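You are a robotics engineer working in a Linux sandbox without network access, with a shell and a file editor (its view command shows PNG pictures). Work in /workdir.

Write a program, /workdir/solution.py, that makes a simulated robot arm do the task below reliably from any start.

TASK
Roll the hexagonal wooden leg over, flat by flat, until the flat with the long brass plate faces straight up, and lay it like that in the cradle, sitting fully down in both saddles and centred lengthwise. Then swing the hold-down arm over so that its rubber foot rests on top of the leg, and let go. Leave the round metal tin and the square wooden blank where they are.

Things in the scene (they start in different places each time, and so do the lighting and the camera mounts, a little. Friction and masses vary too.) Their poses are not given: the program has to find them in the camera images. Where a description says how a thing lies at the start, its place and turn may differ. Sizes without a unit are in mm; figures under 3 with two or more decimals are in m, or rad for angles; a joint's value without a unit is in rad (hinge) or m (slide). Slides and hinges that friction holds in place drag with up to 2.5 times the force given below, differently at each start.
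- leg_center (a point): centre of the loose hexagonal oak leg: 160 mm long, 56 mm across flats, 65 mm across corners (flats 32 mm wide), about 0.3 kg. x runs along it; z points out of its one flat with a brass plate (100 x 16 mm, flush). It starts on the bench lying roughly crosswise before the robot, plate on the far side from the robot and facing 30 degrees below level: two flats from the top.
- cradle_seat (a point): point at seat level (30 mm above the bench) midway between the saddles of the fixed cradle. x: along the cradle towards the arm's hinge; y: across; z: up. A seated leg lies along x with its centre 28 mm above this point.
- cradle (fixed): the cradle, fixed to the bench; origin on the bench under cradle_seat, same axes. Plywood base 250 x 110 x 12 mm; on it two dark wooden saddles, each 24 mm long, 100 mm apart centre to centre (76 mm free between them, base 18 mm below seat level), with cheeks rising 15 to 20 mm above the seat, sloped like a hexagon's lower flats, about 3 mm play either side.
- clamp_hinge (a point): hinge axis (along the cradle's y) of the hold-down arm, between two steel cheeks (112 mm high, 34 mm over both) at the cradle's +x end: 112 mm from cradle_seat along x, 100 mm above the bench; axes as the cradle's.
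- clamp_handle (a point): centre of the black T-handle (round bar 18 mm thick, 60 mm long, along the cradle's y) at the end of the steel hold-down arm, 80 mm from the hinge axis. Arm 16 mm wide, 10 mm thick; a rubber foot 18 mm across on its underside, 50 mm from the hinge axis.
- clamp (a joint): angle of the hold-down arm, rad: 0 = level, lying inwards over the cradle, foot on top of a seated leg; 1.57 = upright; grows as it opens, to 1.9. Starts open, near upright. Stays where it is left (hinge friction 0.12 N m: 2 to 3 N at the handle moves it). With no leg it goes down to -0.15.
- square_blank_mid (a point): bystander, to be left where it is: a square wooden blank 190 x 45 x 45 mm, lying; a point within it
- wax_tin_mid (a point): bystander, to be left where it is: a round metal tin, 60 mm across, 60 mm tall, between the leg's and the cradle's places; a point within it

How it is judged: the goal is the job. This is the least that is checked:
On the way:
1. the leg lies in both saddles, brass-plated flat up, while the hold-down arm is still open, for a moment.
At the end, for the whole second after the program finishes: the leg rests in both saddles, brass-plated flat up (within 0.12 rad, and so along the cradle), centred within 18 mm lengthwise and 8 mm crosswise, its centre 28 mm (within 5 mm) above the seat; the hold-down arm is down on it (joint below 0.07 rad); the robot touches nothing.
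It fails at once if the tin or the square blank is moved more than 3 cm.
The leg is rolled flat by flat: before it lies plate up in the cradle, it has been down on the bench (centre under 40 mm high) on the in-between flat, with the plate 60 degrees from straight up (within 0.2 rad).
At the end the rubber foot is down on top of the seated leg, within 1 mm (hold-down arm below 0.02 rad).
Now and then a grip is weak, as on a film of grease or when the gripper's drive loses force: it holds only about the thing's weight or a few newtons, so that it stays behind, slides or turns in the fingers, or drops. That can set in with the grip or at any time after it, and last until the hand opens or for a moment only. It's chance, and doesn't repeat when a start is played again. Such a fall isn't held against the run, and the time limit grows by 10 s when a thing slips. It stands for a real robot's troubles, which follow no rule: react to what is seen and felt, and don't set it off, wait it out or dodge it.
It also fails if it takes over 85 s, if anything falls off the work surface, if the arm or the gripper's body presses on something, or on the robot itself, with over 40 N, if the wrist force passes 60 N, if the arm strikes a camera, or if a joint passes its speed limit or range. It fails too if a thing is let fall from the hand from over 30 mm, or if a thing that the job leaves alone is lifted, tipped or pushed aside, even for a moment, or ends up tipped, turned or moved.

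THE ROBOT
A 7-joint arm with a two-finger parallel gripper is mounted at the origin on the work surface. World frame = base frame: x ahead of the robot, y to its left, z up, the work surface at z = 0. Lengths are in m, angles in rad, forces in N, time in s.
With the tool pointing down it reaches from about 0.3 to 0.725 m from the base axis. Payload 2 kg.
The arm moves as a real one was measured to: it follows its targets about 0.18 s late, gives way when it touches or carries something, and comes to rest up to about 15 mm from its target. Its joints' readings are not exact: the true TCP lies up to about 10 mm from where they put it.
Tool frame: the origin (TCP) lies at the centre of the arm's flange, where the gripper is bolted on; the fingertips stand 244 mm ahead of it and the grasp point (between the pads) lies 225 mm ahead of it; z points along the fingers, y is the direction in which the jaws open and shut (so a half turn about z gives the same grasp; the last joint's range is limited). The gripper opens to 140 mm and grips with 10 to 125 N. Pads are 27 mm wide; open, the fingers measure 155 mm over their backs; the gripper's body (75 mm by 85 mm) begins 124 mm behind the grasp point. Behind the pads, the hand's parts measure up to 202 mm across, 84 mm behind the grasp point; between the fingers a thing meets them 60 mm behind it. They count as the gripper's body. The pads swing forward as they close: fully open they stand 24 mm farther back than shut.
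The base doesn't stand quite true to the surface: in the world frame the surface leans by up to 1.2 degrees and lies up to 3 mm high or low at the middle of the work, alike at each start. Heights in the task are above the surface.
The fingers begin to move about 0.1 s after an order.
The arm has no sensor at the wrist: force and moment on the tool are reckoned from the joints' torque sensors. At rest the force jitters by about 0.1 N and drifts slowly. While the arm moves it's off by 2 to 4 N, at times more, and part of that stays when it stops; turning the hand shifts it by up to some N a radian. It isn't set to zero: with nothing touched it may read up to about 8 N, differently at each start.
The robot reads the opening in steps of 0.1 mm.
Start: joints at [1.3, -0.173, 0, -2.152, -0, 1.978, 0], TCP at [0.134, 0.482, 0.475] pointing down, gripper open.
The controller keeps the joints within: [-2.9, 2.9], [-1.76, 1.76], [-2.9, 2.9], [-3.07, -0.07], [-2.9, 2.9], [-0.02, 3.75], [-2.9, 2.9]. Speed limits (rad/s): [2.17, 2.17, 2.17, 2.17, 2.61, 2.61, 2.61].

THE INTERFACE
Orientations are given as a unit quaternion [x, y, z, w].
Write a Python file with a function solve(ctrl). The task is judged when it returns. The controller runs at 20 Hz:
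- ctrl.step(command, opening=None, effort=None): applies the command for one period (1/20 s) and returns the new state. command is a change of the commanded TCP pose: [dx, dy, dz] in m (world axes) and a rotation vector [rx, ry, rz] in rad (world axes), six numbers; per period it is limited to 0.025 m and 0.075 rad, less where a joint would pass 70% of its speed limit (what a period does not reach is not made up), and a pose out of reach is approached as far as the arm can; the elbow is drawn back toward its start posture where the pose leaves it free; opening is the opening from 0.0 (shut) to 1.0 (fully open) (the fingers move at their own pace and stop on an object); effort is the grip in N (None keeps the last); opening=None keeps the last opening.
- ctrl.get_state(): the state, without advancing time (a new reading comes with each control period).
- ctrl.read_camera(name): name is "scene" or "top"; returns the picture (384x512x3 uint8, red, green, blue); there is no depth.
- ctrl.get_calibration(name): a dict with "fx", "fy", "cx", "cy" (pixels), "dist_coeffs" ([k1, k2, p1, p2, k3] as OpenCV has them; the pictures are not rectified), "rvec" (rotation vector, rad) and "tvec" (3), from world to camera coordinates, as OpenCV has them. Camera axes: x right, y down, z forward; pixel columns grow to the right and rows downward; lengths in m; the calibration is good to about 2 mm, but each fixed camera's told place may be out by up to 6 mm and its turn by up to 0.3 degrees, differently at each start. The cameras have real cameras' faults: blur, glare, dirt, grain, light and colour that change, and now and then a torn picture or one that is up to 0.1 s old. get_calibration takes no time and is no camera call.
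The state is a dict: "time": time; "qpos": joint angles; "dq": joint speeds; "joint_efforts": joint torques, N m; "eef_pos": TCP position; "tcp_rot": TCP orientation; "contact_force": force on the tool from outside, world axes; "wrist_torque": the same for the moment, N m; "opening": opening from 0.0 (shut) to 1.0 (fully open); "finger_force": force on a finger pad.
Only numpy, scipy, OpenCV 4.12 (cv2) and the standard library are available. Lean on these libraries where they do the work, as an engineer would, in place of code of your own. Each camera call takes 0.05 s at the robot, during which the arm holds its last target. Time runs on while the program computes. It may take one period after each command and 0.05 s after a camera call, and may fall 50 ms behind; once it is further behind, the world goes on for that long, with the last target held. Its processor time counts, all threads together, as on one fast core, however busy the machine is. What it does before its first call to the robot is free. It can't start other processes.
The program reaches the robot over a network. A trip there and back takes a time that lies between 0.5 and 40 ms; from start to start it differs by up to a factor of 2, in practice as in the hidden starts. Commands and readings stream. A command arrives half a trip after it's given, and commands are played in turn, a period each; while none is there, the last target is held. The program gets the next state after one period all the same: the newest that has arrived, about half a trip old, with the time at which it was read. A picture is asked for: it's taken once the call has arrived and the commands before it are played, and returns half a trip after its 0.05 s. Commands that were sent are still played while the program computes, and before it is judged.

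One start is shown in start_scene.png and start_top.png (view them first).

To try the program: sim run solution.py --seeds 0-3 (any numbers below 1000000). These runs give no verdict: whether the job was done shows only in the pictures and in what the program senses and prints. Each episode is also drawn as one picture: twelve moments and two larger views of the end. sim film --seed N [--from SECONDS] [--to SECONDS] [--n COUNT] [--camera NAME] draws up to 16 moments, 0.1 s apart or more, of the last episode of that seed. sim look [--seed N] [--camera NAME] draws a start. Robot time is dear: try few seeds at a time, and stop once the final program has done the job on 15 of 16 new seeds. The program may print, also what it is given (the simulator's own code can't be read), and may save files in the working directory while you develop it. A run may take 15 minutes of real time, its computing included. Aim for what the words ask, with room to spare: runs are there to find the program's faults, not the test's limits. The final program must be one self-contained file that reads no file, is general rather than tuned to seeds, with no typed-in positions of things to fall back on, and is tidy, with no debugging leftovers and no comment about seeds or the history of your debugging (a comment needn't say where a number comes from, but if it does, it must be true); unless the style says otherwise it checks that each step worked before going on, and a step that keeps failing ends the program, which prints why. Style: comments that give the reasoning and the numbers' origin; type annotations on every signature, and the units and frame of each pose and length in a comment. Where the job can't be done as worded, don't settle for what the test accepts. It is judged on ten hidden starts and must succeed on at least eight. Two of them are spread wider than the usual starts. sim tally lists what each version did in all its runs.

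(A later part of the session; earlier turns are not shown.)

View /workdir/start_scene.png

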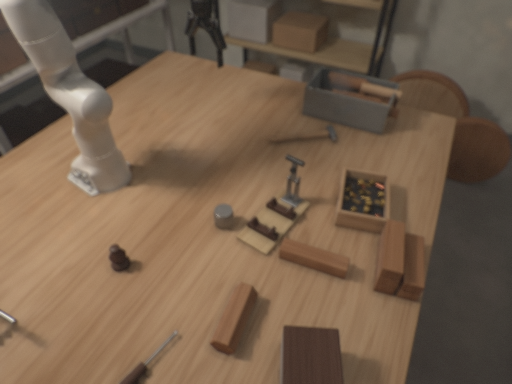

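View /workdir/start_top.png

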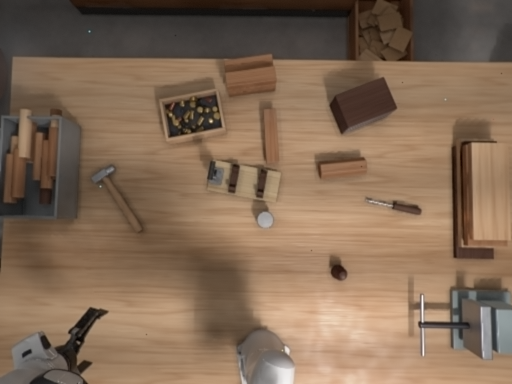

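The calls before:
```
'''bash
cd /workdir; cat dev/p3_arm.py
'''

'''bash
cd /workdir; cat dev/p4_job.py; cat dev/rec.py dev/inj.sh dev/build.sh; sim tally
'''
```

```text
# ---------------------------------------------------------------------------------------------------
# The arm's geometry, for planning
# ---------------------------------------------------------------------------------------------------

# Modified Denavit-Hartenberg table (a and d in m, alpha in rad) of the Franka arm, which gives the
# start pose named in the task.
LINKS = [(0, 0.333, 0), (0, 0, -np.pi / 2), (0, 0.316, np.pi / 2), (0.0825, 0, np.pi / 2),
         (-0.0825, 0.384, -np.pi / 2), (0, 0, np.pi / 2), (0.088, 0.107, np.pi / 2)]
# Joint angles (rad) up to which the arm moves freely, and those at which it cannot go on. The elbow
# (fourth) counts as stretched out at -0.6.
EASY = np.array([[-2.0, 2.0], [-1.2, 1.3], [-2.0, 2.0], [-2.65, -1.15], [-0.9, 0.9], [0.5, 3.0], [-2.2, 2.2]])
HARD = np.array([[-2.9, 2.9], [-1.76, 1.76], [-2.9, 2.9], [-3.07, -0.6], [-2.9, 2.9], [0.0, 3.75], [-2.9, 2.9]])
# Balls that roughly fill the arm, checked against pictures: joint frame, centre in it (m), radius (m).
BALLS = np.array([[1, 0, 0, 0, 0.11], [2, 0, 0, -0.2, 0.08], [2, 0, 0, -0.08, 0.08], [3, 0, 0, 0, 0.11],
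                  [3, -0.08, 0.08, 0, 0.08], [4, 0, 0, -0.22, 0.065], [4, 0, 0.06, -0.15, 0.055],
                  [4, 0, 0.085, -0.08, 0.05], [4, 0, 0.08, 0, 0.06], [4, 0, 0, 0, 0.06], [6, 0, 0, -0.14, 0.055],
                  [6, 0, 0, -0.07, 0.055], [6, 0, 0, -0.01, 0.055], [6, 0.05, 0.05, -0.01, 0.045], [6, 0, 0, 0.06, 0.045]])


def tool_turn(poses: Array) -> Rotation:
    """Orientation (world) of the tool frame at one or more hand poses."""
    return Rotation.from_euler("ZX", poses[..., 3:] + [0, np.pi])


def approach(poses: Array) -> Array:
    """Direction (world) in which the fingers point at one or more hand poses."""
    return tool_turn(poses).apply([0, 0, 1])


def tcp(poses: Array) -> Array:
    """TCP position (m, world) at one or more hand poses."""
    return poses[..., :3] - GRASP_AHEAD * approach(poses)


def shifted(pose: Array, shift: Any) -> Array:
    """A hand or body pose moved by `shift` (m, world)."""
    return np.r_[pose[:3] + shift, pose[3:]]


def joint_frames(joints: Array) -> Array:
    """World frames (n, 7, 4, 4; m) of the joints at angles (n, 7; rad); the last is the tool frame."""
    frames = [np.eye(4)]
    for (a, d, alpha), angle in zip(LINKS, joints.T):
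        twist = np.array([[1, 0, 0, a], [0, np.cos(alpha), -np.sin(alpha), 0],
                          [0, np.sin(alpha), np.cos(alpha), 0], [0, 0, 0, 1]])
        turn = np.tile(np.eye(4), (len(joints), 1, 1))
        turn[:, 0, 0] = turn[:, 1, 1] = np.cos(angle)
        turn[:, 1, 0], turn[:, 0, 1], turn[:, 2, 3] = np.sin(angle), -np.sin(angle), d
        frames.append(frames[-1] @ twist @ turn)
    return np.stack(frames[1:], axis=1)


def joints_for(poses: Array) -> tuple[Array, Array]:
    """Joint angles (n, 7; rad) for hand poses (n, 5), and by how much each misses (m and rad mixed).

    Damped least squares from an elbow-up posture, which is about what the controller arrives at.
    """
    position, turn = tcp(poses), tool_turn(poses)
    joints = np.tile([0, 0.3, 0, -2.1, 0, 2.4, 0], (len(poses), 1))
    joints[:, 0] = np.arctan2(position[:, 1], position[:, 0])
    joints[:, 6] = joints[:, 0] - poses[:, 3]
    for _ in range(8):
        frames = joint_frames(joints)
        axes, origins = frames[:, :, :3, 2], frames[:, :, :3, 3]
        miss = np.c_[position - origins[:, -1], (turn * Rotation.from_matrix(frames[:, -1, :3, :3]).inv()).as_rotvec()]
        jacobian = np.concatenate([np.cross(axes, origins[:, -1:] - origins), axes], axis=2)  # transposed
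        gram = jacobian.transpose(0, 2, 1) @ jacobian + 1e-3 * np.eye(6)
        joints += np.clip((jacobian @ np.linalg.solve(gram, miss[..., None]))[..., 0], -0.6, 0.6)
    return joints, np.linalg.norm(miss, axis=1)


def strain(poses: Array) -> Array:
    """How hard hand poses (n, 5) are for the arm: 0 is easy, 1 or more is out of reach."""
    joints, miss = joints_for(np.atleast_2d(poses))
    shares = (joints[..., None] - EASY) / (HARD - EASY)
    return np.maximum(shares.max(axis=(1, 2)), 0) + (miss > 0.005)


def sight_gap(joints: Array, camera: Camera, target: Array) -> Array:
    """Room (m) between the arm at joint angles (n, 7) and the camera's lines of sight to points (m, world)."""
    frames = joint_frames(joints)[:, BALLS[:, 0].astype(int)]
    centres = np.einsum("nbij,bj->nbi", frames[..., :3, :3], BALLS[:, 1:4]) + frames[..., :3, 3]
    sights = (target - camera.eye) / np.linalg.norm(target - camera.eye, axis=1, keepdims=True)
    gaps = np.linalg.norm(np.cross((centres - camera.eye)[:, :, None], sights), axis=3) - BALLS[:, 4:]
    return gaps.min(axis=(1, 2))


# ---------------------------------------------------------------------------------------------------
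# Moving the arm
# ---------------------------------------------------------------------------------------------------

SPEED, YAW_RATE, LEAN_RATE = 0.30, 1.15, 0.75  # m/s, rad/s, rad/s; inside the controller's own limits
# Joint speeds (rad/s) up to which the arm was seen to keep to its path.
JOINT_SPEEDS = np.array([1.0, 0.9, 1.0, 0.95, 1.4, 1.3, 1.4])
TOUCH_SPEED = 0.035                           # m/s; with the arm's 1 N/mm a touch stays near 10 N
GRIP = 60.0                                   # N
COLLISION = 25.0                              # N; over the reading's error, well under the 40 N allowed


class Mishap(Exception):
    """A step went wrong in a way that another look and another try may mend."""


def travel_time(start: Array, end: Array) -> Array:
    """Time (s) for straight moves between hand poses."""
    change = np.abs(end - start)
    return np.max([np.linalg.norm(change[..., :3], axis=-1) / SPEED,
                   change[..., 3] / YAW_RATE, change[..., 4] / LEAN_RATE], axis=0)


def tips_ahead(width: float) -> float:
    """How far (m) the fingertips stand ahead of the grasp point at an opening `width` (m).

    The pads swing on an arc; this one has the stated 24 mm between shut and fully open.
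    """
    return TIP_AHEAD - 0.1 + np.sqrt(0.1 ** 2 - (width / 2 - 0.005) ** 2)


def tip_drop(width: float, lean: float) -> float:
    """How far (m) the lowest fingertip is below the grasp point at an opening (m) and a lean (rad)."""
    return tips_ahead(width) * np.cos(lean) + (width / 2 + FINGER_THICKNESS) * abs(np.sin(lean))


class Arm:
    """Leads the hand along hand poses and watches the forces and the grip on the way."""

    def __init__(self, ctrl: Any) -> None:
        self.ctrl = ctrl
        self.state = ctrl.get_state()
        joints = self.state["qpos"]
        self.target = np.array([0, 0, 0, joints[0] + joints[2] - joints[6], 0])  # hand pose last ordered
        self.target = self.pose()
        self.due = self.target.copy()                    # hand pose at which the lagging arm should be now
        self.sent = deque([self.target] * 2, maxlen=2)
        self.forces = deque([self.state["contact_force"]], maxlen=8)
        self.tare = self.state["contact_force"]          # N; what is read with nothing touched
        self.opening = FULL_OPENING                      # m; as ordered
        self.holding = False
        self.weak_for = 0.0                              # s for which the pads have lacked most of their force

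    def pose(self) -> Array:
        """The hand pose as the joints read it."""
        axes = Rotation.from_quat(self.state["tcp_rot"]).as_matrix()
        yaw = self.target[3] + wrap(np.arctan2(axes[1, 0], axes[0, 0]) - self.target[3])
        return np.r_[self.state["eef_pos"] + GRASP_AHEAD * axes[:, 2], yaw, np.arctan2(-axes[2, 1], -axes[2, 2])]

    def width(self) -> float:
        """The opening (m) as read."""
        return self.state["opening"] * FULL_OPENING

    def force(self) -> Array:
        """The force reading (N, world) with the jitter of the last 0.4 s taken out."""
        return np.median(self.forces, axis=0)

    def error(self) -> tuple[Array, Array]:
        """What the TCP lacks to where it is due: a shift (m) and a rotation vector (rad), world axes."""
        turn = tool_turn(self.due) * Rotation.from_quat(self.state["tcp_rot"]).inv()
        return tcp(self.due) - self.state["eef_pos"], turn.as_rotvec()

    def step(self, target: Array, gain: float) -> None:
        """Order a hand pose for one period, and make up the share `gain` of the arm's sag and friction.

        The gain is zero against a contact, where the correction would only build up force. It also
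        fades as the joints speed up, since the error is then mostly their unequal lag, which passes.
        """
        gain /= 1 + (np.abs(self.state["dq"]).max() / 0.4) ** 2
        change = np.r_[tcp(target) - tcp(self.target), (tool_turn(target) * tool_turn(self.target).inv()).as_rotvec()]
        self.state = self.ctrl.step(change + gain * np.concatenate(self.error()),
                                    opening=self.opening / FULL_OPENING, effort=GRIP)
        # Two periods' delay and this first-order lag make the arm's 0.18 s.
        self.due += 0.37 * (self.sent[0] - self.due)
        self.sent.append(target)
        self.target = target
        self.forces.append(self.state["contact_force"])
        weak = self.holding and self.state["finger_force"] < GRIP / 3
        self.weak_for = self.weak_for + PERIOD if weak else 0.0
        if self.holding and self.width() < 0.8 * LEG_FLATS:
            self.holding = False
            raise Mishap("the leg slipped out of the fingers")
        if gain and np.linalg.norm(self.state["contact_force"] - self.tare) > COLLISION:
            raise Mishap("the hand ran into something")

    def halt(self) -> None:
        """Take the present pose as the target, which drops the way still to go and the force it would make."""
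        self.step(self.pose(), 0.0)
        self.due = self.target.copy()
        self.sent.extend([self.target] * 2)

    def give_way(self) -> None:
        """Stop, and back away from whatever the hand presses on."""
        self.halt()
        for _ in range(20):
            push = self.state["contact_force"] - self.tare
            if np.linalg.norm(push) < COLLISION / 2:
                break
            self.step(shifted(self.target, 0.002 * push / np.linalg.norm(push)), 0.0)

    def wait(self, seconds: float) -> None:
        """Hold the target."""
        for _ in range(round(seconds / PERIOD)):
            self.step(self.target, 0.0)

    def move(self, *waypoints: Array, pace: float = 1.0, needs_grip: bool = False) -> None:
        """Pass through hand poses at a share `pace` of full speed, rounding the corners.

        With `needs_grip`, the move is broken off if the grip stays weak while the goal is still far.
        """
        corners = np.array([self.target, *waypoints])
        poses = np.concatenate([corners[:1], *(np.linspace(a, b, 2 + int(10 * travel_time(a, b)))[1:]
                                               for a, b in zip(corners, corners[1:]))])
        # Near full stretch it is the elbow's speed that sets the pace, not the hand's.
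        joint_times = (np.abs(np.diff(joints_for(poses)[0], axis=0)) / JOINT_SPEEDS).max(axis=1)
        times = np.r_[0, np.cumsum(np.maximum(travel_time(poses[:-1], poses[1:]) / pace, joint_times) + 1e-6)]
        ticks = PERIOD * np.arange(-3, times[-1] / PERIOD + 5)
        path = np.array([np.interp(ticks, times, values) for values in poses.T]).T
        for target in ndimage.convolve1d(path, np.array([1, 2, 3, 4, 3, 2, 1]) / 16, axis=0, mode="nearest")[1:]:
            self.step(target, 0.14)
            if np.linalg.norm(self.pose()[:3] - self.due[:3]) > 0.035:  # off the path, whose clearance is spent
                self.settle(0.015)
            if needs_grip and self.weak_for > 0.2 and np.linalg.norm(corners[-1, :2] - target[:2]) > 0.1:
                raise Mishap("the grip went weak")

    def settle(self, tolerance: float) -> None:
        """Wait until the grasp point is within `tolerance` (m) and the hand is true, or a second has passed."""
        for _ in range(20):
            miss = np.linalg.norm(self.pose()[:3] - self.target[:3])
            if miss < tolerance and np.linalg.norm(self.error()[1]) < 6 * tolerance:
                return
            self.step(self.target, 0.16)
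        if miss > 0.015:
            raise Mishap("the arm cannot reach the pose")

    def touch(self, direction: Array, distance: float, push: float, free: Array, speed: float = TOUCH_SPEED) -> bool:
        """Go along `direction` (world) for up to `distance` (m); True if a `push` (N) resisted first.

        `free` is the force (N, world) read before the touch. With open, empty fingers any load on a pad
        counts too: they read exactly zero until then, so that is prompter.
        """
        steps = max(round(distance / (speed * PERIOD)), 1)
        for _ in range(steps):
            self.step(shifted(self.target, distance / steps * direction), 0.08)
            pads = not self.holding and self.opening > 0 and self.state["finger_force"] > 0.5
            if pads or (free - self.state["contact_force"]) @ direction > push:
                self.halt()
                return True
        return False

    def ease_fingers(self, width: float) -> None:
        """Bring the fingers to `width` (m) at half their own pace, so that they do not flick the leg."""
        for self.opening in np.linspace(self.width(), width, 2 + int(abs(width - self.width()) / 0.006))[1:]:
            self.step(self.target, 0.0)

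    def grip(self) -> None:
        """Close on the leg; check that it is between the pads, and take a new grip if this one feels weak."""
        for _ in range(3):
            self.ease_fingers(LEG_FLATS - 0.006)
            self.opening = 0.0
            self.wait(0.3)
            # At this force the pads give by about 3 mm together.
            if not LEG_FLATS - 0.007 < self.width() < LEG_CORNERS + 0.005:
                raise Mishap(f"the fingers closed to {1000 * self.width():.0f} mm, which is not the leg")
            if self.state["finger_force"] > GRIP / 2:
                self.holding = True
                return
            self.release(self.width() + 0.02)
        raise Mishap("the fingers do not build up their force")

    def release(self, width: float) -> None:
        """Open to `width` (m)."""
        self.holding = False
        self.ease_fingers(width)
        self.wait(0.15)
```

```text
# ---------------------------------------------------------------------------------------------------
# Keeping clear of things
# ---------------------------------------------------------------------------------------------------

# Points on the outside of the part-open hand (m; tool frame, from the grasp point): fingertips, finger
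# backs, knuckles, body, and the wrist with its camera. Then the underside of a leg in that hand.
HAND = np.array([[0, side * y, z] for side in (-1, 1) for y, z in ((0.02, 0.012), (0.055, 0.012), (0.075, -0.04),
                                                                   (0.095, -0.084))]
                + [[r * np.cos(a), r * np.sin(a), z] for r, z in ((0.05, -0.124), (0.10, -0.2))
                   for a in np.pi / 4 * np.arange(8)])
CARRIED = np.array([[x, y, z] for x in np.linspace(-0.08, 0.08, 5) for y, z in ((-0.03, 0.03), (0.03, 0.03))])
LOADED_HAND = np.concatenate([HAND, CARRIED])
CLUTTER_HEIGHT = 0.065  # m; the unnamed things near the work look no taller than the tin


def effort_cost(*poses: Array) -> Array:
    """What it is worth in time (s) to avoid hand poses (n, 5) for their reach; the worst of several sets."""
    return 80 * np.max([strain(each) for each in poses], axis=0) ** 2


class Obstacles:
    """Height maps of the bench, on the plan's cells."""

    def __init__(self, scene: Scene) -> None:
        tin = np.linalg.norm(PLAN - scene.tin, axis=-1) < TIN_RADIUS
        post = footprint(scene.cradle, HINGE[0] + 0.003, 0.06, 0.06)  # with the arm anywhere near upright
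        named = [(tin, TIN_HEIGHT), (footprint(scene.blank, 0, BLANK_LENGTH, BLANK_SIDE), BLANK_SIDE),
                 (footprint(scene.cradle, BASE_CENTRE, 0.25, 0.11), CHEEK_HEIGHT),
                 (post, HINGE[2] + HANDLE_ARM + HANDLE_RADIUS)]
        self.heights = np.zeros(PLAN.shape[:2])       # m; things widened by the 20 mm that cameras and arm may disagree
        self.fast_heights = np.zeros(PLAN.shape[:2])  # m; and by 15 mm more, for what a moving hand strays
        self.nearness = np.zeros(PLAN.shape[:2])      # 1 on a thing, falling to 0 at 60 mm from it
        for cells, height in [*named, (scene.clutter, CLUTTER_HEIGHT)]:
            if cells.any():
                distance = CELL * ndimage.distance_transform_edt(~cells)
                self.heights = np.maximum(self.heights, height * (distance < 0.02))
                self.fast_heights = np.maximum(self.fast_heights, height * (distance < 0.035))
                self.nearness = np.maximum(self.nearness, 1 - distance / 0.06)

    @staticmethod
    def under(layer: Array, poses: Array, points: Array) -> tuple[Array, Array]:
        """A layer's values under the hand's points at hand poses (n, 5), and the points' heights (m)."""
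        placed = points @ tool_turn(poses).as_matrix().transpose(0, 2, 1) + poses[:, None, :3]
        cells = ((placed[..., :2] - PLAN[0, 0]) / CELL).transpose(2, 0, 1)
        return ndimage.map_coordinates(layer, cells, order=0, mode="nearest"), placed[..., 2]

    def crowding_cost(self, poses: Array, points: Array) -> Array:
        """What it is worth in time (s) to avoid hand poses (n, 5) for bringing the hand's points near things."""
        nearness, z = self.under(self.nearness, poses, points)
        heights, _ = self.under(self.heights, poses, points)
        hit = ((heights > 0) & (heights > z - 0.01)).any(axis=1)
        return 25 * (nearness * (z < CLUTTER_HEIGHT + 0.02)).max(axis=1) ** 2 + 50 * hit

    def route(self, start: Array, goal: Array, loaded: bool, floor: float) -> list[Array]:
        """Hand poses from `start` up, across and down to `goal`, the fingers staying over `floor` (m).

        Of a fan of detours the quickest is taken. A carried leg may drop at any time, so with one the
        way should also be low and not lead over things.
        """
        span = goal - start
        aside = np.r_[heading(np.arctan2(span[1], span[0]) + np.pi / 2), 0, 0]
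        vias = np.array([start + share * span + detour * aside for share in np.linspace(0, 1, 5)
                         for detour in np.linspace(-0.28, 0.28, 15)])
        paths = np.concatenate([np.linspace(start, vias, 12), np.linspace(vias, goal, 12)]).transpose(1, 0, 2)
        paths[..., 2] = 0
        poses = paths.reshape(-1, 5)
        heights, z = self.under(self.fast_heights, poses, LOADED_HAND if loaded else HAND)
        # 25 mm over everything covers the height's error, the sag and the rounded corners.
        levels = (np.maximum(heights, floor) - z).reshape(len(vias), -1).max(axis=1) + 0.025
        corners = np.stack([np.tile(start, (len(vias), 1)), vias, np.tile(goal, (len(vias), 1))], axis=1)
        corners[..., 2] = np.maximum(corners[..., 2], levels[:, None])
        cost = (travel_time(corners[:, :-1], corners[:, 1:]).sum(axis=1) + effort_cost(corners[:, 1])
                + (corners[:, 0, 2] + corners[:, 2, 2]) / SPEED)
        if loaded:
            over_things = self.under(self.nearness, poses, CARRIED)[0].max(axis=1).reshape(len(vias), -1)
            strides = np.linalg.norm(np.diff(paths[..., :2], axis=1), axis=2)
            cost += 10 * (over_things[:, 1:] ** 2 * strides).sum(axis=1) + 10 * levels
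        return [*corners[cost.argmin()], goal]


# ---------------------------------------------------------------------------------------------------
# The job
# ---------------------------------------------------------------------------------------------------

OPEN = 0.104       # m; leaves 20 mm free on either side of the corners, 24 mm of the flats
STAND_OFF = 0.085  # m back along the fingers; the lower tip is then above the leg
ROLL_LIFT = 0.020  # m; the corner sweeps 4 mm lower, and the hand wanders by 1 cm as it turns
MOVE_TIME = 11.0   # s that it takes, about, to move the leg to another spot
MAX_STEPS, MAX_MISHAPS = 16, 5


@dataclass
class Grasp:
    """Where a point sits in the hand: the leg's centre, or the fingertips."""
    ahead: float        # m from the grasp point, along the fingers
    along: float = 0.0  # m from the grasp point, along the heading

    def reach(self, hand: Array) -> Array:
        """From the grasp point to the point (m, world) at a hand pose."""
        return self.ahead * approach(hand) + self.along * heading(hand[3])

    def hand(self, point: Array, yaw: float, lean: float) -> Array:
        """The hand pose with this yaw and lean (rad) that puts the point at `point` (m, world)."""
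        pose = np.r_[point, yaw, lean]
        return shifted(pose, -self.reach(pose))


def leaning(poses: Array, lean: float, back: float = 0.0) -> Array:
    """Hand poses (n, 5) with another lean (rad), and drawn `back` (m) along the fingers."""
    poses = np.c_[poses[:, :4], np.full(len(poses), lean)]
    poses[:, :3] -= back * approach(poses)
    return poses


class Job:
    """What is known of the scene, and the steps that change it."""

    def __init__(self, ctrl: Any) -> None:
        self.arm = Arm(ctrl)
        self.cameras = [Camera(ctrl, "top"), Camera(ctrl, "scene")]
        for camera in self.cameras:
            camera.capture()
        self.scene = survey(self.cameras)
        self.obstacles = Obstacles(self.scene)
        self.cradle = self.scene.cradle                              # body pose, as the cameras have it
        self.seat = self.cradle[:3] + (SEAT_HEIGHT + LEG_FLATS / 2) * UP  # m, world; a seated leg's centre
        self.leg = self.scene.leg.copy()                             # body pose, as last seen
        # The plate starts two flats from the top on the far side, to the right of a heading to the left.
        self.leg[3] = np.pi / 2 + wrap(self.leg[3] - np.pi / 2, np.pi)
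        self.flats = 2
        self.lay_between = False   # has the leg lain on the bench one flat from plate-up?
        self.offset = np.zeros(3)  # m, world: a place as the cameras have it, less the same as the arm has it
        self.grasp = Grasp(0.0)    # the latest grip on the leg
        self.failed_picks = 0      # in a row

    def report(self, text: str) -> None:
        """Print a line of progress with the time."""
        print(f"{self.arm.state['time']:5.1f} s  {text}")

    # ----- Deciding -----

    def run(self) -> None:
        """Take whichever step the leg's state calls for, until the clamp is closed on it."""
        mishaps, unsure = 0, False
        for _ in range(MAX_STEPS):
            try:
                if unsure:
                    self.recover()
                    unsure = False
                if not (self.in_saddles() and self.flats == 0):
                    self.advance_leg()
                elif abs(to_body(self.cradle, self.leg[:3])[0]) > 0.012:
                    self.centre_in_cradle()
                else:
                    self.close_clamp()
                    return
            except Mishap as mishap:
                mishaps, unsure = mishaps + 1, True
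                self.report(str(mishap))
                if mishaps >= MAX_MISHAPS:
                    raise GiveUp(f"{mishaps} steps failed, the last because {mishap}") from mishap
        raise GiveUp(f"after {MAX_STEPS} steps the leg still does not lie as it should")

    def in_saddles(self) -> bool:
        """Whether the leg was last seen fully down in both saddles."""
        off = to_body(self.cradle, self.leg[:3]) - to_body(self.cradle, self.seat)
        askew = np.r_[wrap(self.leg[3] - self.cradle[3], np.pi), self.leg[4:]]
        # The limits (m, rad) lie between the cameras' noise and what a leg up on a cheek would show.
        return all(np.abs(off) < [0.04, 0.008, 0.008]) and all(np.abs(askew) < [0.09, 0.09, 0.2])

    def on_bench(self) -> bool:
        """Whether the leg was last seen lying flat on the bench, and not on the cradle's base."""
        x, y, _ = to_body(self.cradle, self.leg[:3])
        return (self.leg[2] < LEG_FLATS / 2 + 0.012 and abs(self.leg[4]) < 0.06
                and (abs(x - BASE_CENTRE) > 0.125 or abs(y) > 0.055))

    def face(self, yaw: float) -> None:
        """Describe the leg by the heading, of its two, that is nearest to `yaw` (rad)."""
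        half_turns = round((yaw - self.leg[3]) / np.pi)
        self.leg[3] += half_turns * np.pi
        if half_turns % 2:
            self.leg[4:] *= -1
            self.flats *= -1

    def cradle_yaws(self, lean: float, yaws: Array) -> tuple[Array, Array]:
        """From each of the hand's yaws (rad): its best yaw in the cradle at a lean (rad), and the cost (s)."""
        options = np.array([[*self.seat, wrap(self.cradle[3], np.pi) + turn, lean] for turn in (-np.pi, 0, np.pi)])
        cost = effort_cost(options, leaning(options, lean, STAND_OFF)) + np.abs(yaws[:, None] - options[:, 3]) / YAW_RATE
        return options[cost.argmin(axis=1), 3], cost.min(axis=1)

    def bench_cost(self, spots: Array, leans: Sequence[float]) -> Array:
        """Cost (s) in room and reach of handling the leg at hand poses (n, 5) with each of the leans (rad)."""
        crowding = np.max([self.obstacles.crowding_cost(leaning(spots, lean), LOADED_HAND) for lean in leans], axis=0)
        # Reach does not depend on the bearing, so like spots are worked out once, straight ahead.
        alike = np.c_[np.hypot(spots[:, 0], spots[:, 1]), 0 * spots[:, 1], spots[:, 2],
                      spots[:, 3] - np.arctan2(spots[:, 1], spots[:, 0])]
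        kinds, kind = np.unique(alike.round(3), axis=0, return_inverse=True)
        return crowding + effort_cost(*(leaning(kinds, lean, back) for lean in leans for back in (0, STAND_OFF)))[kind.ravel()]

    def advance_leg(self) -> None:
        """Roll the leg or lay it in the cradle; or first move it, if the hand cannot lean where it lies.

        The hand can take the leg either way round. That decides on which of the hand's sides the plate
        is, and so which way the hand will lean in the cradle, where often only one way is in reach.
        """
        radius, bearing, yaw = (grid.ravel() for grid in np.meshgrid(
            np.arange(0.40, 0.63, 0.025), np.arange(-0.65, 0.66, 0.065), np.arange(-2.0, 2.01, 0.25)))
        spots = np.c_[radius * np.cos(bearing), radius * np.sin(bearing), np.full(len(yaw), 0.04), bearing + yaw, 0 * yaw]
        spot_cost = self.bench_cost(spots, (-LEAN, LEAN)) + 1.3 * np.linalg.norm(spots[:, :3] - self.seat, axis=1) / SPEED
        choices = []
        for pick_yaw in wrap(self.leg[3], np.pi) + np.pi * np.arange(-1, 2):
            self.face(pick_yaw)
            here = np.array([[*self.leg[:2], 0.04, pick_yaw, 0]])
            reach_time = travel_time(self.arm.target, here[0])
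            for end_lean in [-np.sign(self.flats) * LEAN] if self.flats else [-LEAN, LEAN]:
                cost = (MOVE_TIME + effort_cost(here) + travel_time(here, spots) + spot_cost
                        + self.cradle_yaws(end_lean, spots[:, 3])[1])
                choices.append((reach_time + cost.min(), pick_yaw, end_lean, spots[cost.argmin()]))
                # An upright grip needs less room and aim than a leaning one, so it follows a failed pick.
                if self.on_bench() and not self.failed_picks:
                    leans = (-LEAN, LEAN) if self.flats or not self.lay_between else (end_lean,)
                    cost = (self.bench_cost(here, leans) + 1.3 * np.linalg.norm(self.leg[:3] - self.seat) / SPEED
                            + self.cradle_yaws(end_lean, here[:, 3])[1])
                    choices.append((reach_time + cost[0], pick_yaw, end_lean, None))
        _, pick_yaw, end_lean, spot = min(choices, key=lambda choice: choice[0])
        DBG(self, "plan", [(round(float(c[0]), 1), round(c[1], 2), c[3] is None) for c in sorted(choices, key=lambda c: c[0])[:3]], self.leg, spot)
        self.face(pick_yaw)
        if spot is not None:
            self.move_leg(spot)
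        elif abs(self.flats) > 1 or not self.lay_between:
            self.roll_on_bench(end_lean)
        else:
            self.lay_in_cradle(end_lean)

    # ----- Looking -----

    def leg_top(self) -> float:
        """Height (m) that the fingers must clear when they pass the leg."""
        return self.leg[2] + LEG_CORNERS / 2 + LEG_LENGTH / 2 * abs(np.sin(self.leg[4]))

    def capture(self, target: Array) -> list[Camera]:
        """Take pictures with the cameras whose view of points (m, world) the arm leaves free, or the freer one."""
        gaps = [sight_gap(self.arm.state["qpos"][None], camera, target)[0] for camera in self.cameras]
        cameras = [camera for camera, gap in zip(self.cameras, gaps) if gap >= min(max(gaps), -0.005)]
        for camera in cameras:
            camera.capture()
        return cameras

    def clear_view(self, target: Array, then: Array) -> None:
        """Move the arm out of both cameras' view of points (m, world), staying near the hand pose `then`."""
        arm = self.arm
        bearing = np.arctan2(*target.mean(axis=0)[1::-1])
        poses = np.array([[*r * heading(bearing + swing)[:2], 0.15, arm.target[3] + swing, lean]
< truncated lines 254-395 >
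...rray) -> None:
        """Take the leg from above, across its corners, to the place and yaw of the hand pose `spot`."""
        self.report("moving the leg to where it can be rolled")
        self.pick(0.0)
        self.carry_to_bench(spot, self.bench_lean(), needs_grip=True)

    def roll(self, lean: float) -> Array:
        """Grip two flats, lift the leg just clear and turn it by one flat, ending at a lean (rad).

        Returns the hand pose that has it on the bench again.
        """
        arm = self.arm
        self.pick(-lean)
        hand = arm.pose()
        goal = self.grasp.hand(hand[:3] + self.grasp.reach(hand), arm.target[3], lean)
        arm.move(shifted(arm.target, ROLL_LIFT * UP), pace=0.5)
        arm.move(shifted(goal, ROLL_LIFT * UP))
        self.flats += round(2 * lean / FLAT)
        return goal

    def roll_on_bench(self, lean: float) -> None:
        """Roll the leg by one flat, ending at a lean (rad), and leave it on the bench."""
        self.report("rolling the leg by one flat")
        goal = self.roll(lean)
        self.arm.settle(0.008)
        self.set_on_bench(goal, -lean)
        self.lay_between |= self.flats == 0

    def lay_in_cradle(self, lean: float) -> None:
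        """Roll the last flat, if one is left, and lay the leg in the cradle with the hand at a lean (rad)."""
        arm = self.arm
        if self.flats:
            self.report("rolling the last flat and taking the leg to the cradle")
            self.roll(lean)
        else:
            self.report("taking the leg to the cradle")
            self.pick(lean)
        yaw = self.cradle_yaws(lean, arm.target[3:4])[0][0]

        # The leg waits 25 mm over the cheeks and short of the clamp until it has been seen in the hand,
        # which leans less for that if it would otherwise hide the leg from both cameras.
        over_cheeks = (CHEEK_HEIGHT - SEAT_HEIGHT) * UP
        waiting = self.seat + over_cheeks + 0.025 * UP - 0.04 * heading(self.cradle[3])
        poses = np.array([self.grasp.hand(waiting - self.offset, yaw, share * lean) for share in (1, 0.5, 0, -0.5)])
        gaps = np.max([sight_gap(joints_for(poses)[0], camera, waiting[None]) for camera in self.cameras], axis=0)
        pose = poses[(np.abs(poses[:, 4] - lean) + 100 * np.maximum(0.015 - gaps, 0) + effort_cost(poses)).argmin()]
        arm.move(*self.obstacles.route(arm.target, pose, True, 0.005), needs_grip=True)
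        arm.settle(0.006)
        felt, seen = self.inspect_grip(lean)

        goal = self.grasp.hand(felt + self.seat - seen, yaw, lean)
        arm.move(shifted(goal, waiting - self.seat))
        arm.move(shifted(goal, over_cheeks + 0.010 * UP), pace=0.4)
        arm.settle(0.003)
        self.seat_leg(goal)

    def inspect_grip(self, level_lean: float) -> tuple[Array, Array]:
        """The held leg's centre (m, world) as the arm has it and as the cameras do.

        The plate is up when the hand has the lean `level_lean` (rad).
        """
        hand = self.arm.pose()
        felt = hand[:3] + self.grasp.reach(hand)
        guess = np.r_[felt + self.offset, hand[3], 0, hand[4] - level_lean]
        cameras = self.capture(guess[None, :3])
        slide = np.diag([0.03, 0.03, 0.02 * (len(cameras) > 1), 0, 0, 0])
        seen, score = fit(cameras, leg_model(0), guess, slide)
        # Between two pads the leg can only turn about the line that joins them. Seen edge-on, such a
        # swivel fits almost anything, so it is believed only if it fits much better.
        swivel = np.array([0, 0, 0, np.sin(hand[4]), np.cos(hand[4]), 0])
        turned, turned_score = fit(cameras, leg_model(0), guess, [*slide, 0.6 * swivel])
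        DBG(self, "held", 1000 * (seen - guess), round(score, 2), 1000 * (turned - guess), round(turned_score, 2), len(cameras), hand[4])
        if turned_score > score + 0.3:
            seen, score = turned, turned_score
        # Swivelled by 0.22 rad, the leg's end is still over the cheeks and finds its saddle.
        if score < 1.0 or abs((seen - guess) @ swivel) > 0.22:
            raise Mishap("the leg has turned in the fingers")
        return felt, seen[:3]

    def seat_leg(self, goal: Array) -> None:
        """Lower the leg into the saddles at the hand pose `goal`, let go and look at it."""
        felt = self.set_down(goal, OPEN)
        # The saddles tell the arm where the cradle is, across and in height, to within their play.
        across, gap = heading(self.cradle[3] + np.pi / 2), self.seat - felt[:3]
        behind_clamp = to_world(self.cradle, np.array([[0.17, 0, 0.2]]))[0, 0]
        self.look(np.r_[self.seat, felt[3:]], np.r_[behind_clamp, felt[3], 0])
        if self.in_saddles():
            self.offset += ((gap - self.offset) @ across) * across
            self.offset[2] = np.clip(gap[2], self.offset[2] - 0.008, self.offset[2] + 0.008)

    def centre_in_cradle(self) -> None:
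        """Shift a leg that lies plate-up in the saddles, but too far along."""
        self.report("centring the leg in the cradle")
        arm = self.arm
        options = [(lean, *self.cradle_yaws(lean, arm.target[3:4])) for lean in (-LEAN, LEAN)]
        lean, (yaw,), _ = min(options, key=lambda option: option[2][0])
        self.face(yaw)
        along = heading(self.cradle[3])
        shift = ((self.seat - self.leg[:3]) @ along) * along
        # The hand makes half the shift on either side of the middle, so that it stays between the saddles.
        self.leg[:3] += shift / 2
        self.pick(lean)
        goal = shifted(arm.pose(), shift)
        arm.move(shifted(arm.target, 0.012 * UP), shifted(goal, 0.012 * UP), pace=0.3)
        arm.settle(0.003)
        self.seat_leg(goal)

    def recover(self) -> None:
        """After a mishap: get the hand free and empty, and find the leg again."""
        arm = self.arm
        arm.give_way()
        hand = arm.target
        if arm.holding:
            # The nearest place with room, as the grip may not last.
            self.report("setting the leg down to grip it afresh")
            lean, steps = self.bench_lean(), np.arange(-0.24, 0.25, 0.02)
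            spots = np.array([[hand[0] + dx, hand[1] + dy, 0.04, hand[3], lean] for dx in steps for dy in steps])
            cost = self.bench_cost(spots, (lean,)) + 40 * np.linalg.norm(spots[:, :2] - hand[:2], axis=1)
            arm.opening = 0.0
            self.carry_to_bench(spots[cost.argmin()], lean, needs_grip=False)
            return
        if not self.failed_picks:  # the leg was in the hand, so it is somewhere under it
            self.leg = np.r_[hand[:2] + self.offset[:2], LEG_FLATS / 2, hand[3], 0, 0]
        if arm.opening == 0 and arm.width() > 0.02:  # shut on something
            arm.release(min(arm.width() + 0.02, FULL_OPENING))
        arm.move(shifted(hand, -np.clip(0.13 - hand[2], 0.02, 0.06) * approach(hand)), pace=0.4)
        self.look(self.leg, arm.target, sure=False)

    # ----- The clamp -----

    def close_clamp(self) -> None:
        """Push the hold-down arm over until its foot is on the leg, and check by camera."""
        for _ in range(3):
            self.report("closing the clamp")
            try:
                self.push_handle()
            except Mishap as mishap:
                self.report(str(mishap))
                self.arm.give_way()
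            self.arm.move(shifted(self.arm.target, 0.04 * UP), pace=0.7)
            angle = clamp_angle(self.look(self.leg, self.arm.target), self.cradle)
            DBG(self, "clamp", angle)
            if not (self.in_saddles() and self.flats == 0):
                raise GiveUp("the leg is out of its seat under the hold-down arm")
            if angle < 0.15:  # the cameras tell the angle to about 0.05 rad; the stall tells the rest
                self.report("done")
                return
        raise GiveUp("the hold-down arm does not come down")

    def push_handle(self) -> None:
        """Swing the hold-down arm down with the shut fingertips until it stalls.

        Pushing needs no grip. The fingers follow the handle's arc, first behind it and then on top of
        it, so that they hardly slide on it and cannot jam.
        """
        arm = self.arm

        def hand_poses(tips: Array, yaw: float, lean: float) -> Array:
            """Hand poses that put the shut fingertips at points (n, 3; m, cradle frame)."""
            return np.array([Grasp(TIP_AHEAD).hand(tip - self.offset, yaw, lean) for tip in to_world(self.cradle, tips)[0]])

        # The pads' 27 mm lie along the cradle. Behind: 12 mm down the handle's back, starting 20 mm beyond
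        # its widest opening. On top: 6 mm towards the hinge, as a tip that misses that way still has the arm.
        behind = handle_centre(np.linspace(1.9, 0.8, 7)) + [HANDLE_RADIUS + 0.0135, 0, -0.012]
        behind[0, 0] += 0.02
        on_top = handle_centre(np.linspace(1.1, 0.25, 6)) + [0.006, 0, HANDLE_RADIUS]
        # A far cradle is only in reach with the hand leaning towards the base.
        options = [(wrap(self.cradle[3], np.pi) + turn, lean) for turn in (-np.pi, 0, np.pi) for lean in np.linspace(-LEAN, LEAN, 5)]
        first, last = np.stack([hand_poses(np.array([behind[0] + 0.05 * UP, on_top[-1]]), *option) for option in options], axis=1)
        option = options[(effort_cost(first, last) + travel_time(arm.target, first) + np.abs(first[:, 4])).argmin()]
        behind, on_top = hand_poses(behind, *option), hand_poses(on_top, *option)

        arm.opening = 0.0
        arm.move(*self.obstacles.route(arm.target, shifted(behind[0], 0.05 * UP), False, self.leg_top()))
        arm.settle(0.010)
        free = arm.force()
        arm.move(*behind, pace=0.4)
        arm.move(shifted(behind[-1], 0.035 * UP), on_top[0], pace=0.5)
        arm.move(*on_top[1:], pace=0.3)
        # The hinge drags with under 4 N at the handle; over three times that means the foot bears on the leg.
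        if not arm.touch(-UP, 0.065, 14, free):
            raise Mishap("the hold-down arm did not stall on the leg")
        DBG(self, "stall", option, 1000 * (arm.pose() - on_top[-1]) + [0, 0, 19.8, 0, 0], arm.state["contact_force"] - free)


def DBG(job, *a):
    np.set_printoptions(precision=2, suppress=True, linewidth=250)
    print(f"{job.arm.state['time']:5.1f}      ", *a)


def solve(ctrl: Any) -> None:
    """Do the job, or print why it could not be done."""
    try:
        Job(ctrl).run()
    except GiveUp as reason:
        print(f"Giving up: {reason}")

# ---- dev recorder
import pickle as _pk, time as _tm
_solve = solve
class _Rec:
    def __init__(s, c): s.c = c; s.log = []; s.pics = []; s.cal = {}; s.fits=[]; s.eff=[]
    def get_state(s): return s.c.get_state()
    def get_calibration(s, n): s.cal[n] = s.c.get_calibration(n); return s.cal[n]
    def read_camera(s, n):
        im = s.c.read_camera(n); s.pics.append((len(s.log), n, im)); return im
    def step(s, cmd, opening=None, effort=None):
        if INJECT: opening, effort = INJECT(s, opening, effort)
        s.eff.append(effort)
        st = s.c.step(cmd, opening=opening, effort=effort); s.log.append((st, s.arm.target.copy(), s.arm.due.copy(), opening, s.arm.holding)); return st
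INJECT = None
def solve(ctrl):
    global fit
    r = _Rec(ctrl); init = Arm.__init__; f0 = fit
    def ini(a, c): init(a, c); r.arm = a
    def f(cams, model, guess, leeway):
        o = f0(cams, model, guess, leeway); r.fits.append((len(r.pics), [c.name for c in cams], [c.eye.copy() for c in cams], 'BLANK' if model is BLANK else 'CRADLE' if model is CRADLE else 'LEG', guess.copy(), leeway, o[0].copy(), o[1])); return o
    Arm.__init__ = ini; fit = f
    try: _solve(r)
    finally:
        Arm.__init__ = init; fit = f0
        ff = [(round(l[0]['time'], 2), round(l[0]['finger_force']), round(l[0]['opening'] * 140, 1)) for l, e in zip(r.log, r.eff) if l[4] and e > 20 and l[0]['finger_force'] < 45]
        print('WEAK', ff[:3], ff[-1:], len(ff))
        e = [np.linalg.norm(l[0]['eef_pos'] + Rotation.from_quat(l[0]['tcp_rot']).apply([0, 0, .225]) - l[2][:3]) for l in r.log]; print('MAXERR', round(max(e), 3), round(r.log[np.argmax(e)][0]['time'], 1))
        nm = int(_tm.time() * 1000); print('FILE', nm)
        _pk.dump(dict(log=r.log, pics=r.pics, cal=r.cal, fits=r.fits), open('data/run_%d.pkl' % nm, 'wb'))
# inj.sh name seed stage ticks_after extra_mm duration_ticks   (stage: corner | roll1 | last)
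cd /workdir/dev; cat try.py > inj_$1.py; cat >> inj_$1.py <<EOF
_st = dict(n=0, left=None, stage=None)
_rep = Job.report
def _report(j, t):
    _rep(j, t)
    for k, v in (('moving the leg', 'corner'), ('by one flat', 'roll1'), ('last flat', 'last')):
        if k in t: _st['stage'] = v
Job.report = _report
def INJECT(s, opening, effort):
    if _st['left'] is None and _st['stage'] == '$3' and s.arm.holding:
        _st['n'] += 1
        if _st['n'] > $4:
            _st['left'] = $6; _st['w'] = s.arm.width() + $5 / 1000; print('INJECT at', s.arm.state['time'], s.arm.pose())
    if _st['left'] and s.arm.holding:
        _st['left'] -= 1
        return max(opening, _st['w'] / .14), effort
    if _st['left']: _st['left'] = 0
    return opening, effort
EOF
cd ..; sim run dev/inj_$1.py --seeds $2 > dev/inj_$1.log 2>&1
cd /workdir/dev; cat p1_head.py p2_vision.py p3_arm.py p4_job.py > ../solution.py; cat ../solution.py rec.py > try.py
version 1, dev/cap.py: 2 runs, on seeds 0-1; peak wrist force 0 N, highest fall 0 mm, largest shift of a thing to be left alone 0 mm
version 2, dev/cap.py: 22 runs, on seeds 2-23; peak wrist force 0 N, highest fall 0 mm, largest shift of a thing to be left alone 0 mm
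version 3, dev/exp1.py: 1 runs, on seeds 21; peak wrist force 39 N, highest fall 0 mm, largest shift of a thing to be left alone 0 mm
version 4, dev/try.py: 1 runs, on seeds 1; peak wrist force 8 N, highest fall 0 mm, largest shift of a thing to be left alone 0 mm
version 5, dev/try.py: 1 runs, on seeds 1; peak wrist force 15 N, highest fall 0 mm, largest shift of a thing to be left alone 0 mm
version 6, dev/try.py: 4 runs, on seeds 2-5; peak wrist force 26 N, highest fall 7 mm, largest shift of a thing to be left alone 0 mm
version 7, dev/try.py: 4 runs, on seeds 2-3,5-6; peak wrist force 50 N, highest fall 0 mm, largest shift of a thing to be left alone 0 mm
version 8, dev/try.py: 4 runs, on seeds 2,6-8; peak wrist force 17 N, highest fall 0 mm, largest shift of a thing to be left alone 0 mm
version 9, dev/inj_A.py: 1 runs, on seeds 6; peak wrist force 19 N, highest fall 80 mm, largest shift of a thing to be left alone 5 mm
version 10, dev/inj_B.py: 1 runs, on seeds 7; peak wrist force 15 N, highest fall 6 mm, largest shift of a thing to be left alone 0 mm
version 11, dev/inj_C.py: 1 runs, on seeds 8; peak wrist force 17 N, highest fall 166 mm, largest shift of a thing to be left alone 54 mm
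version 12, dev/inj_D.py: 1 runs, on seeds 6; peak wrist force 16 N, highest fall 14 mm, largest shift of a thing to be left alone 0 mm
The program as it stands hasn't run.
```

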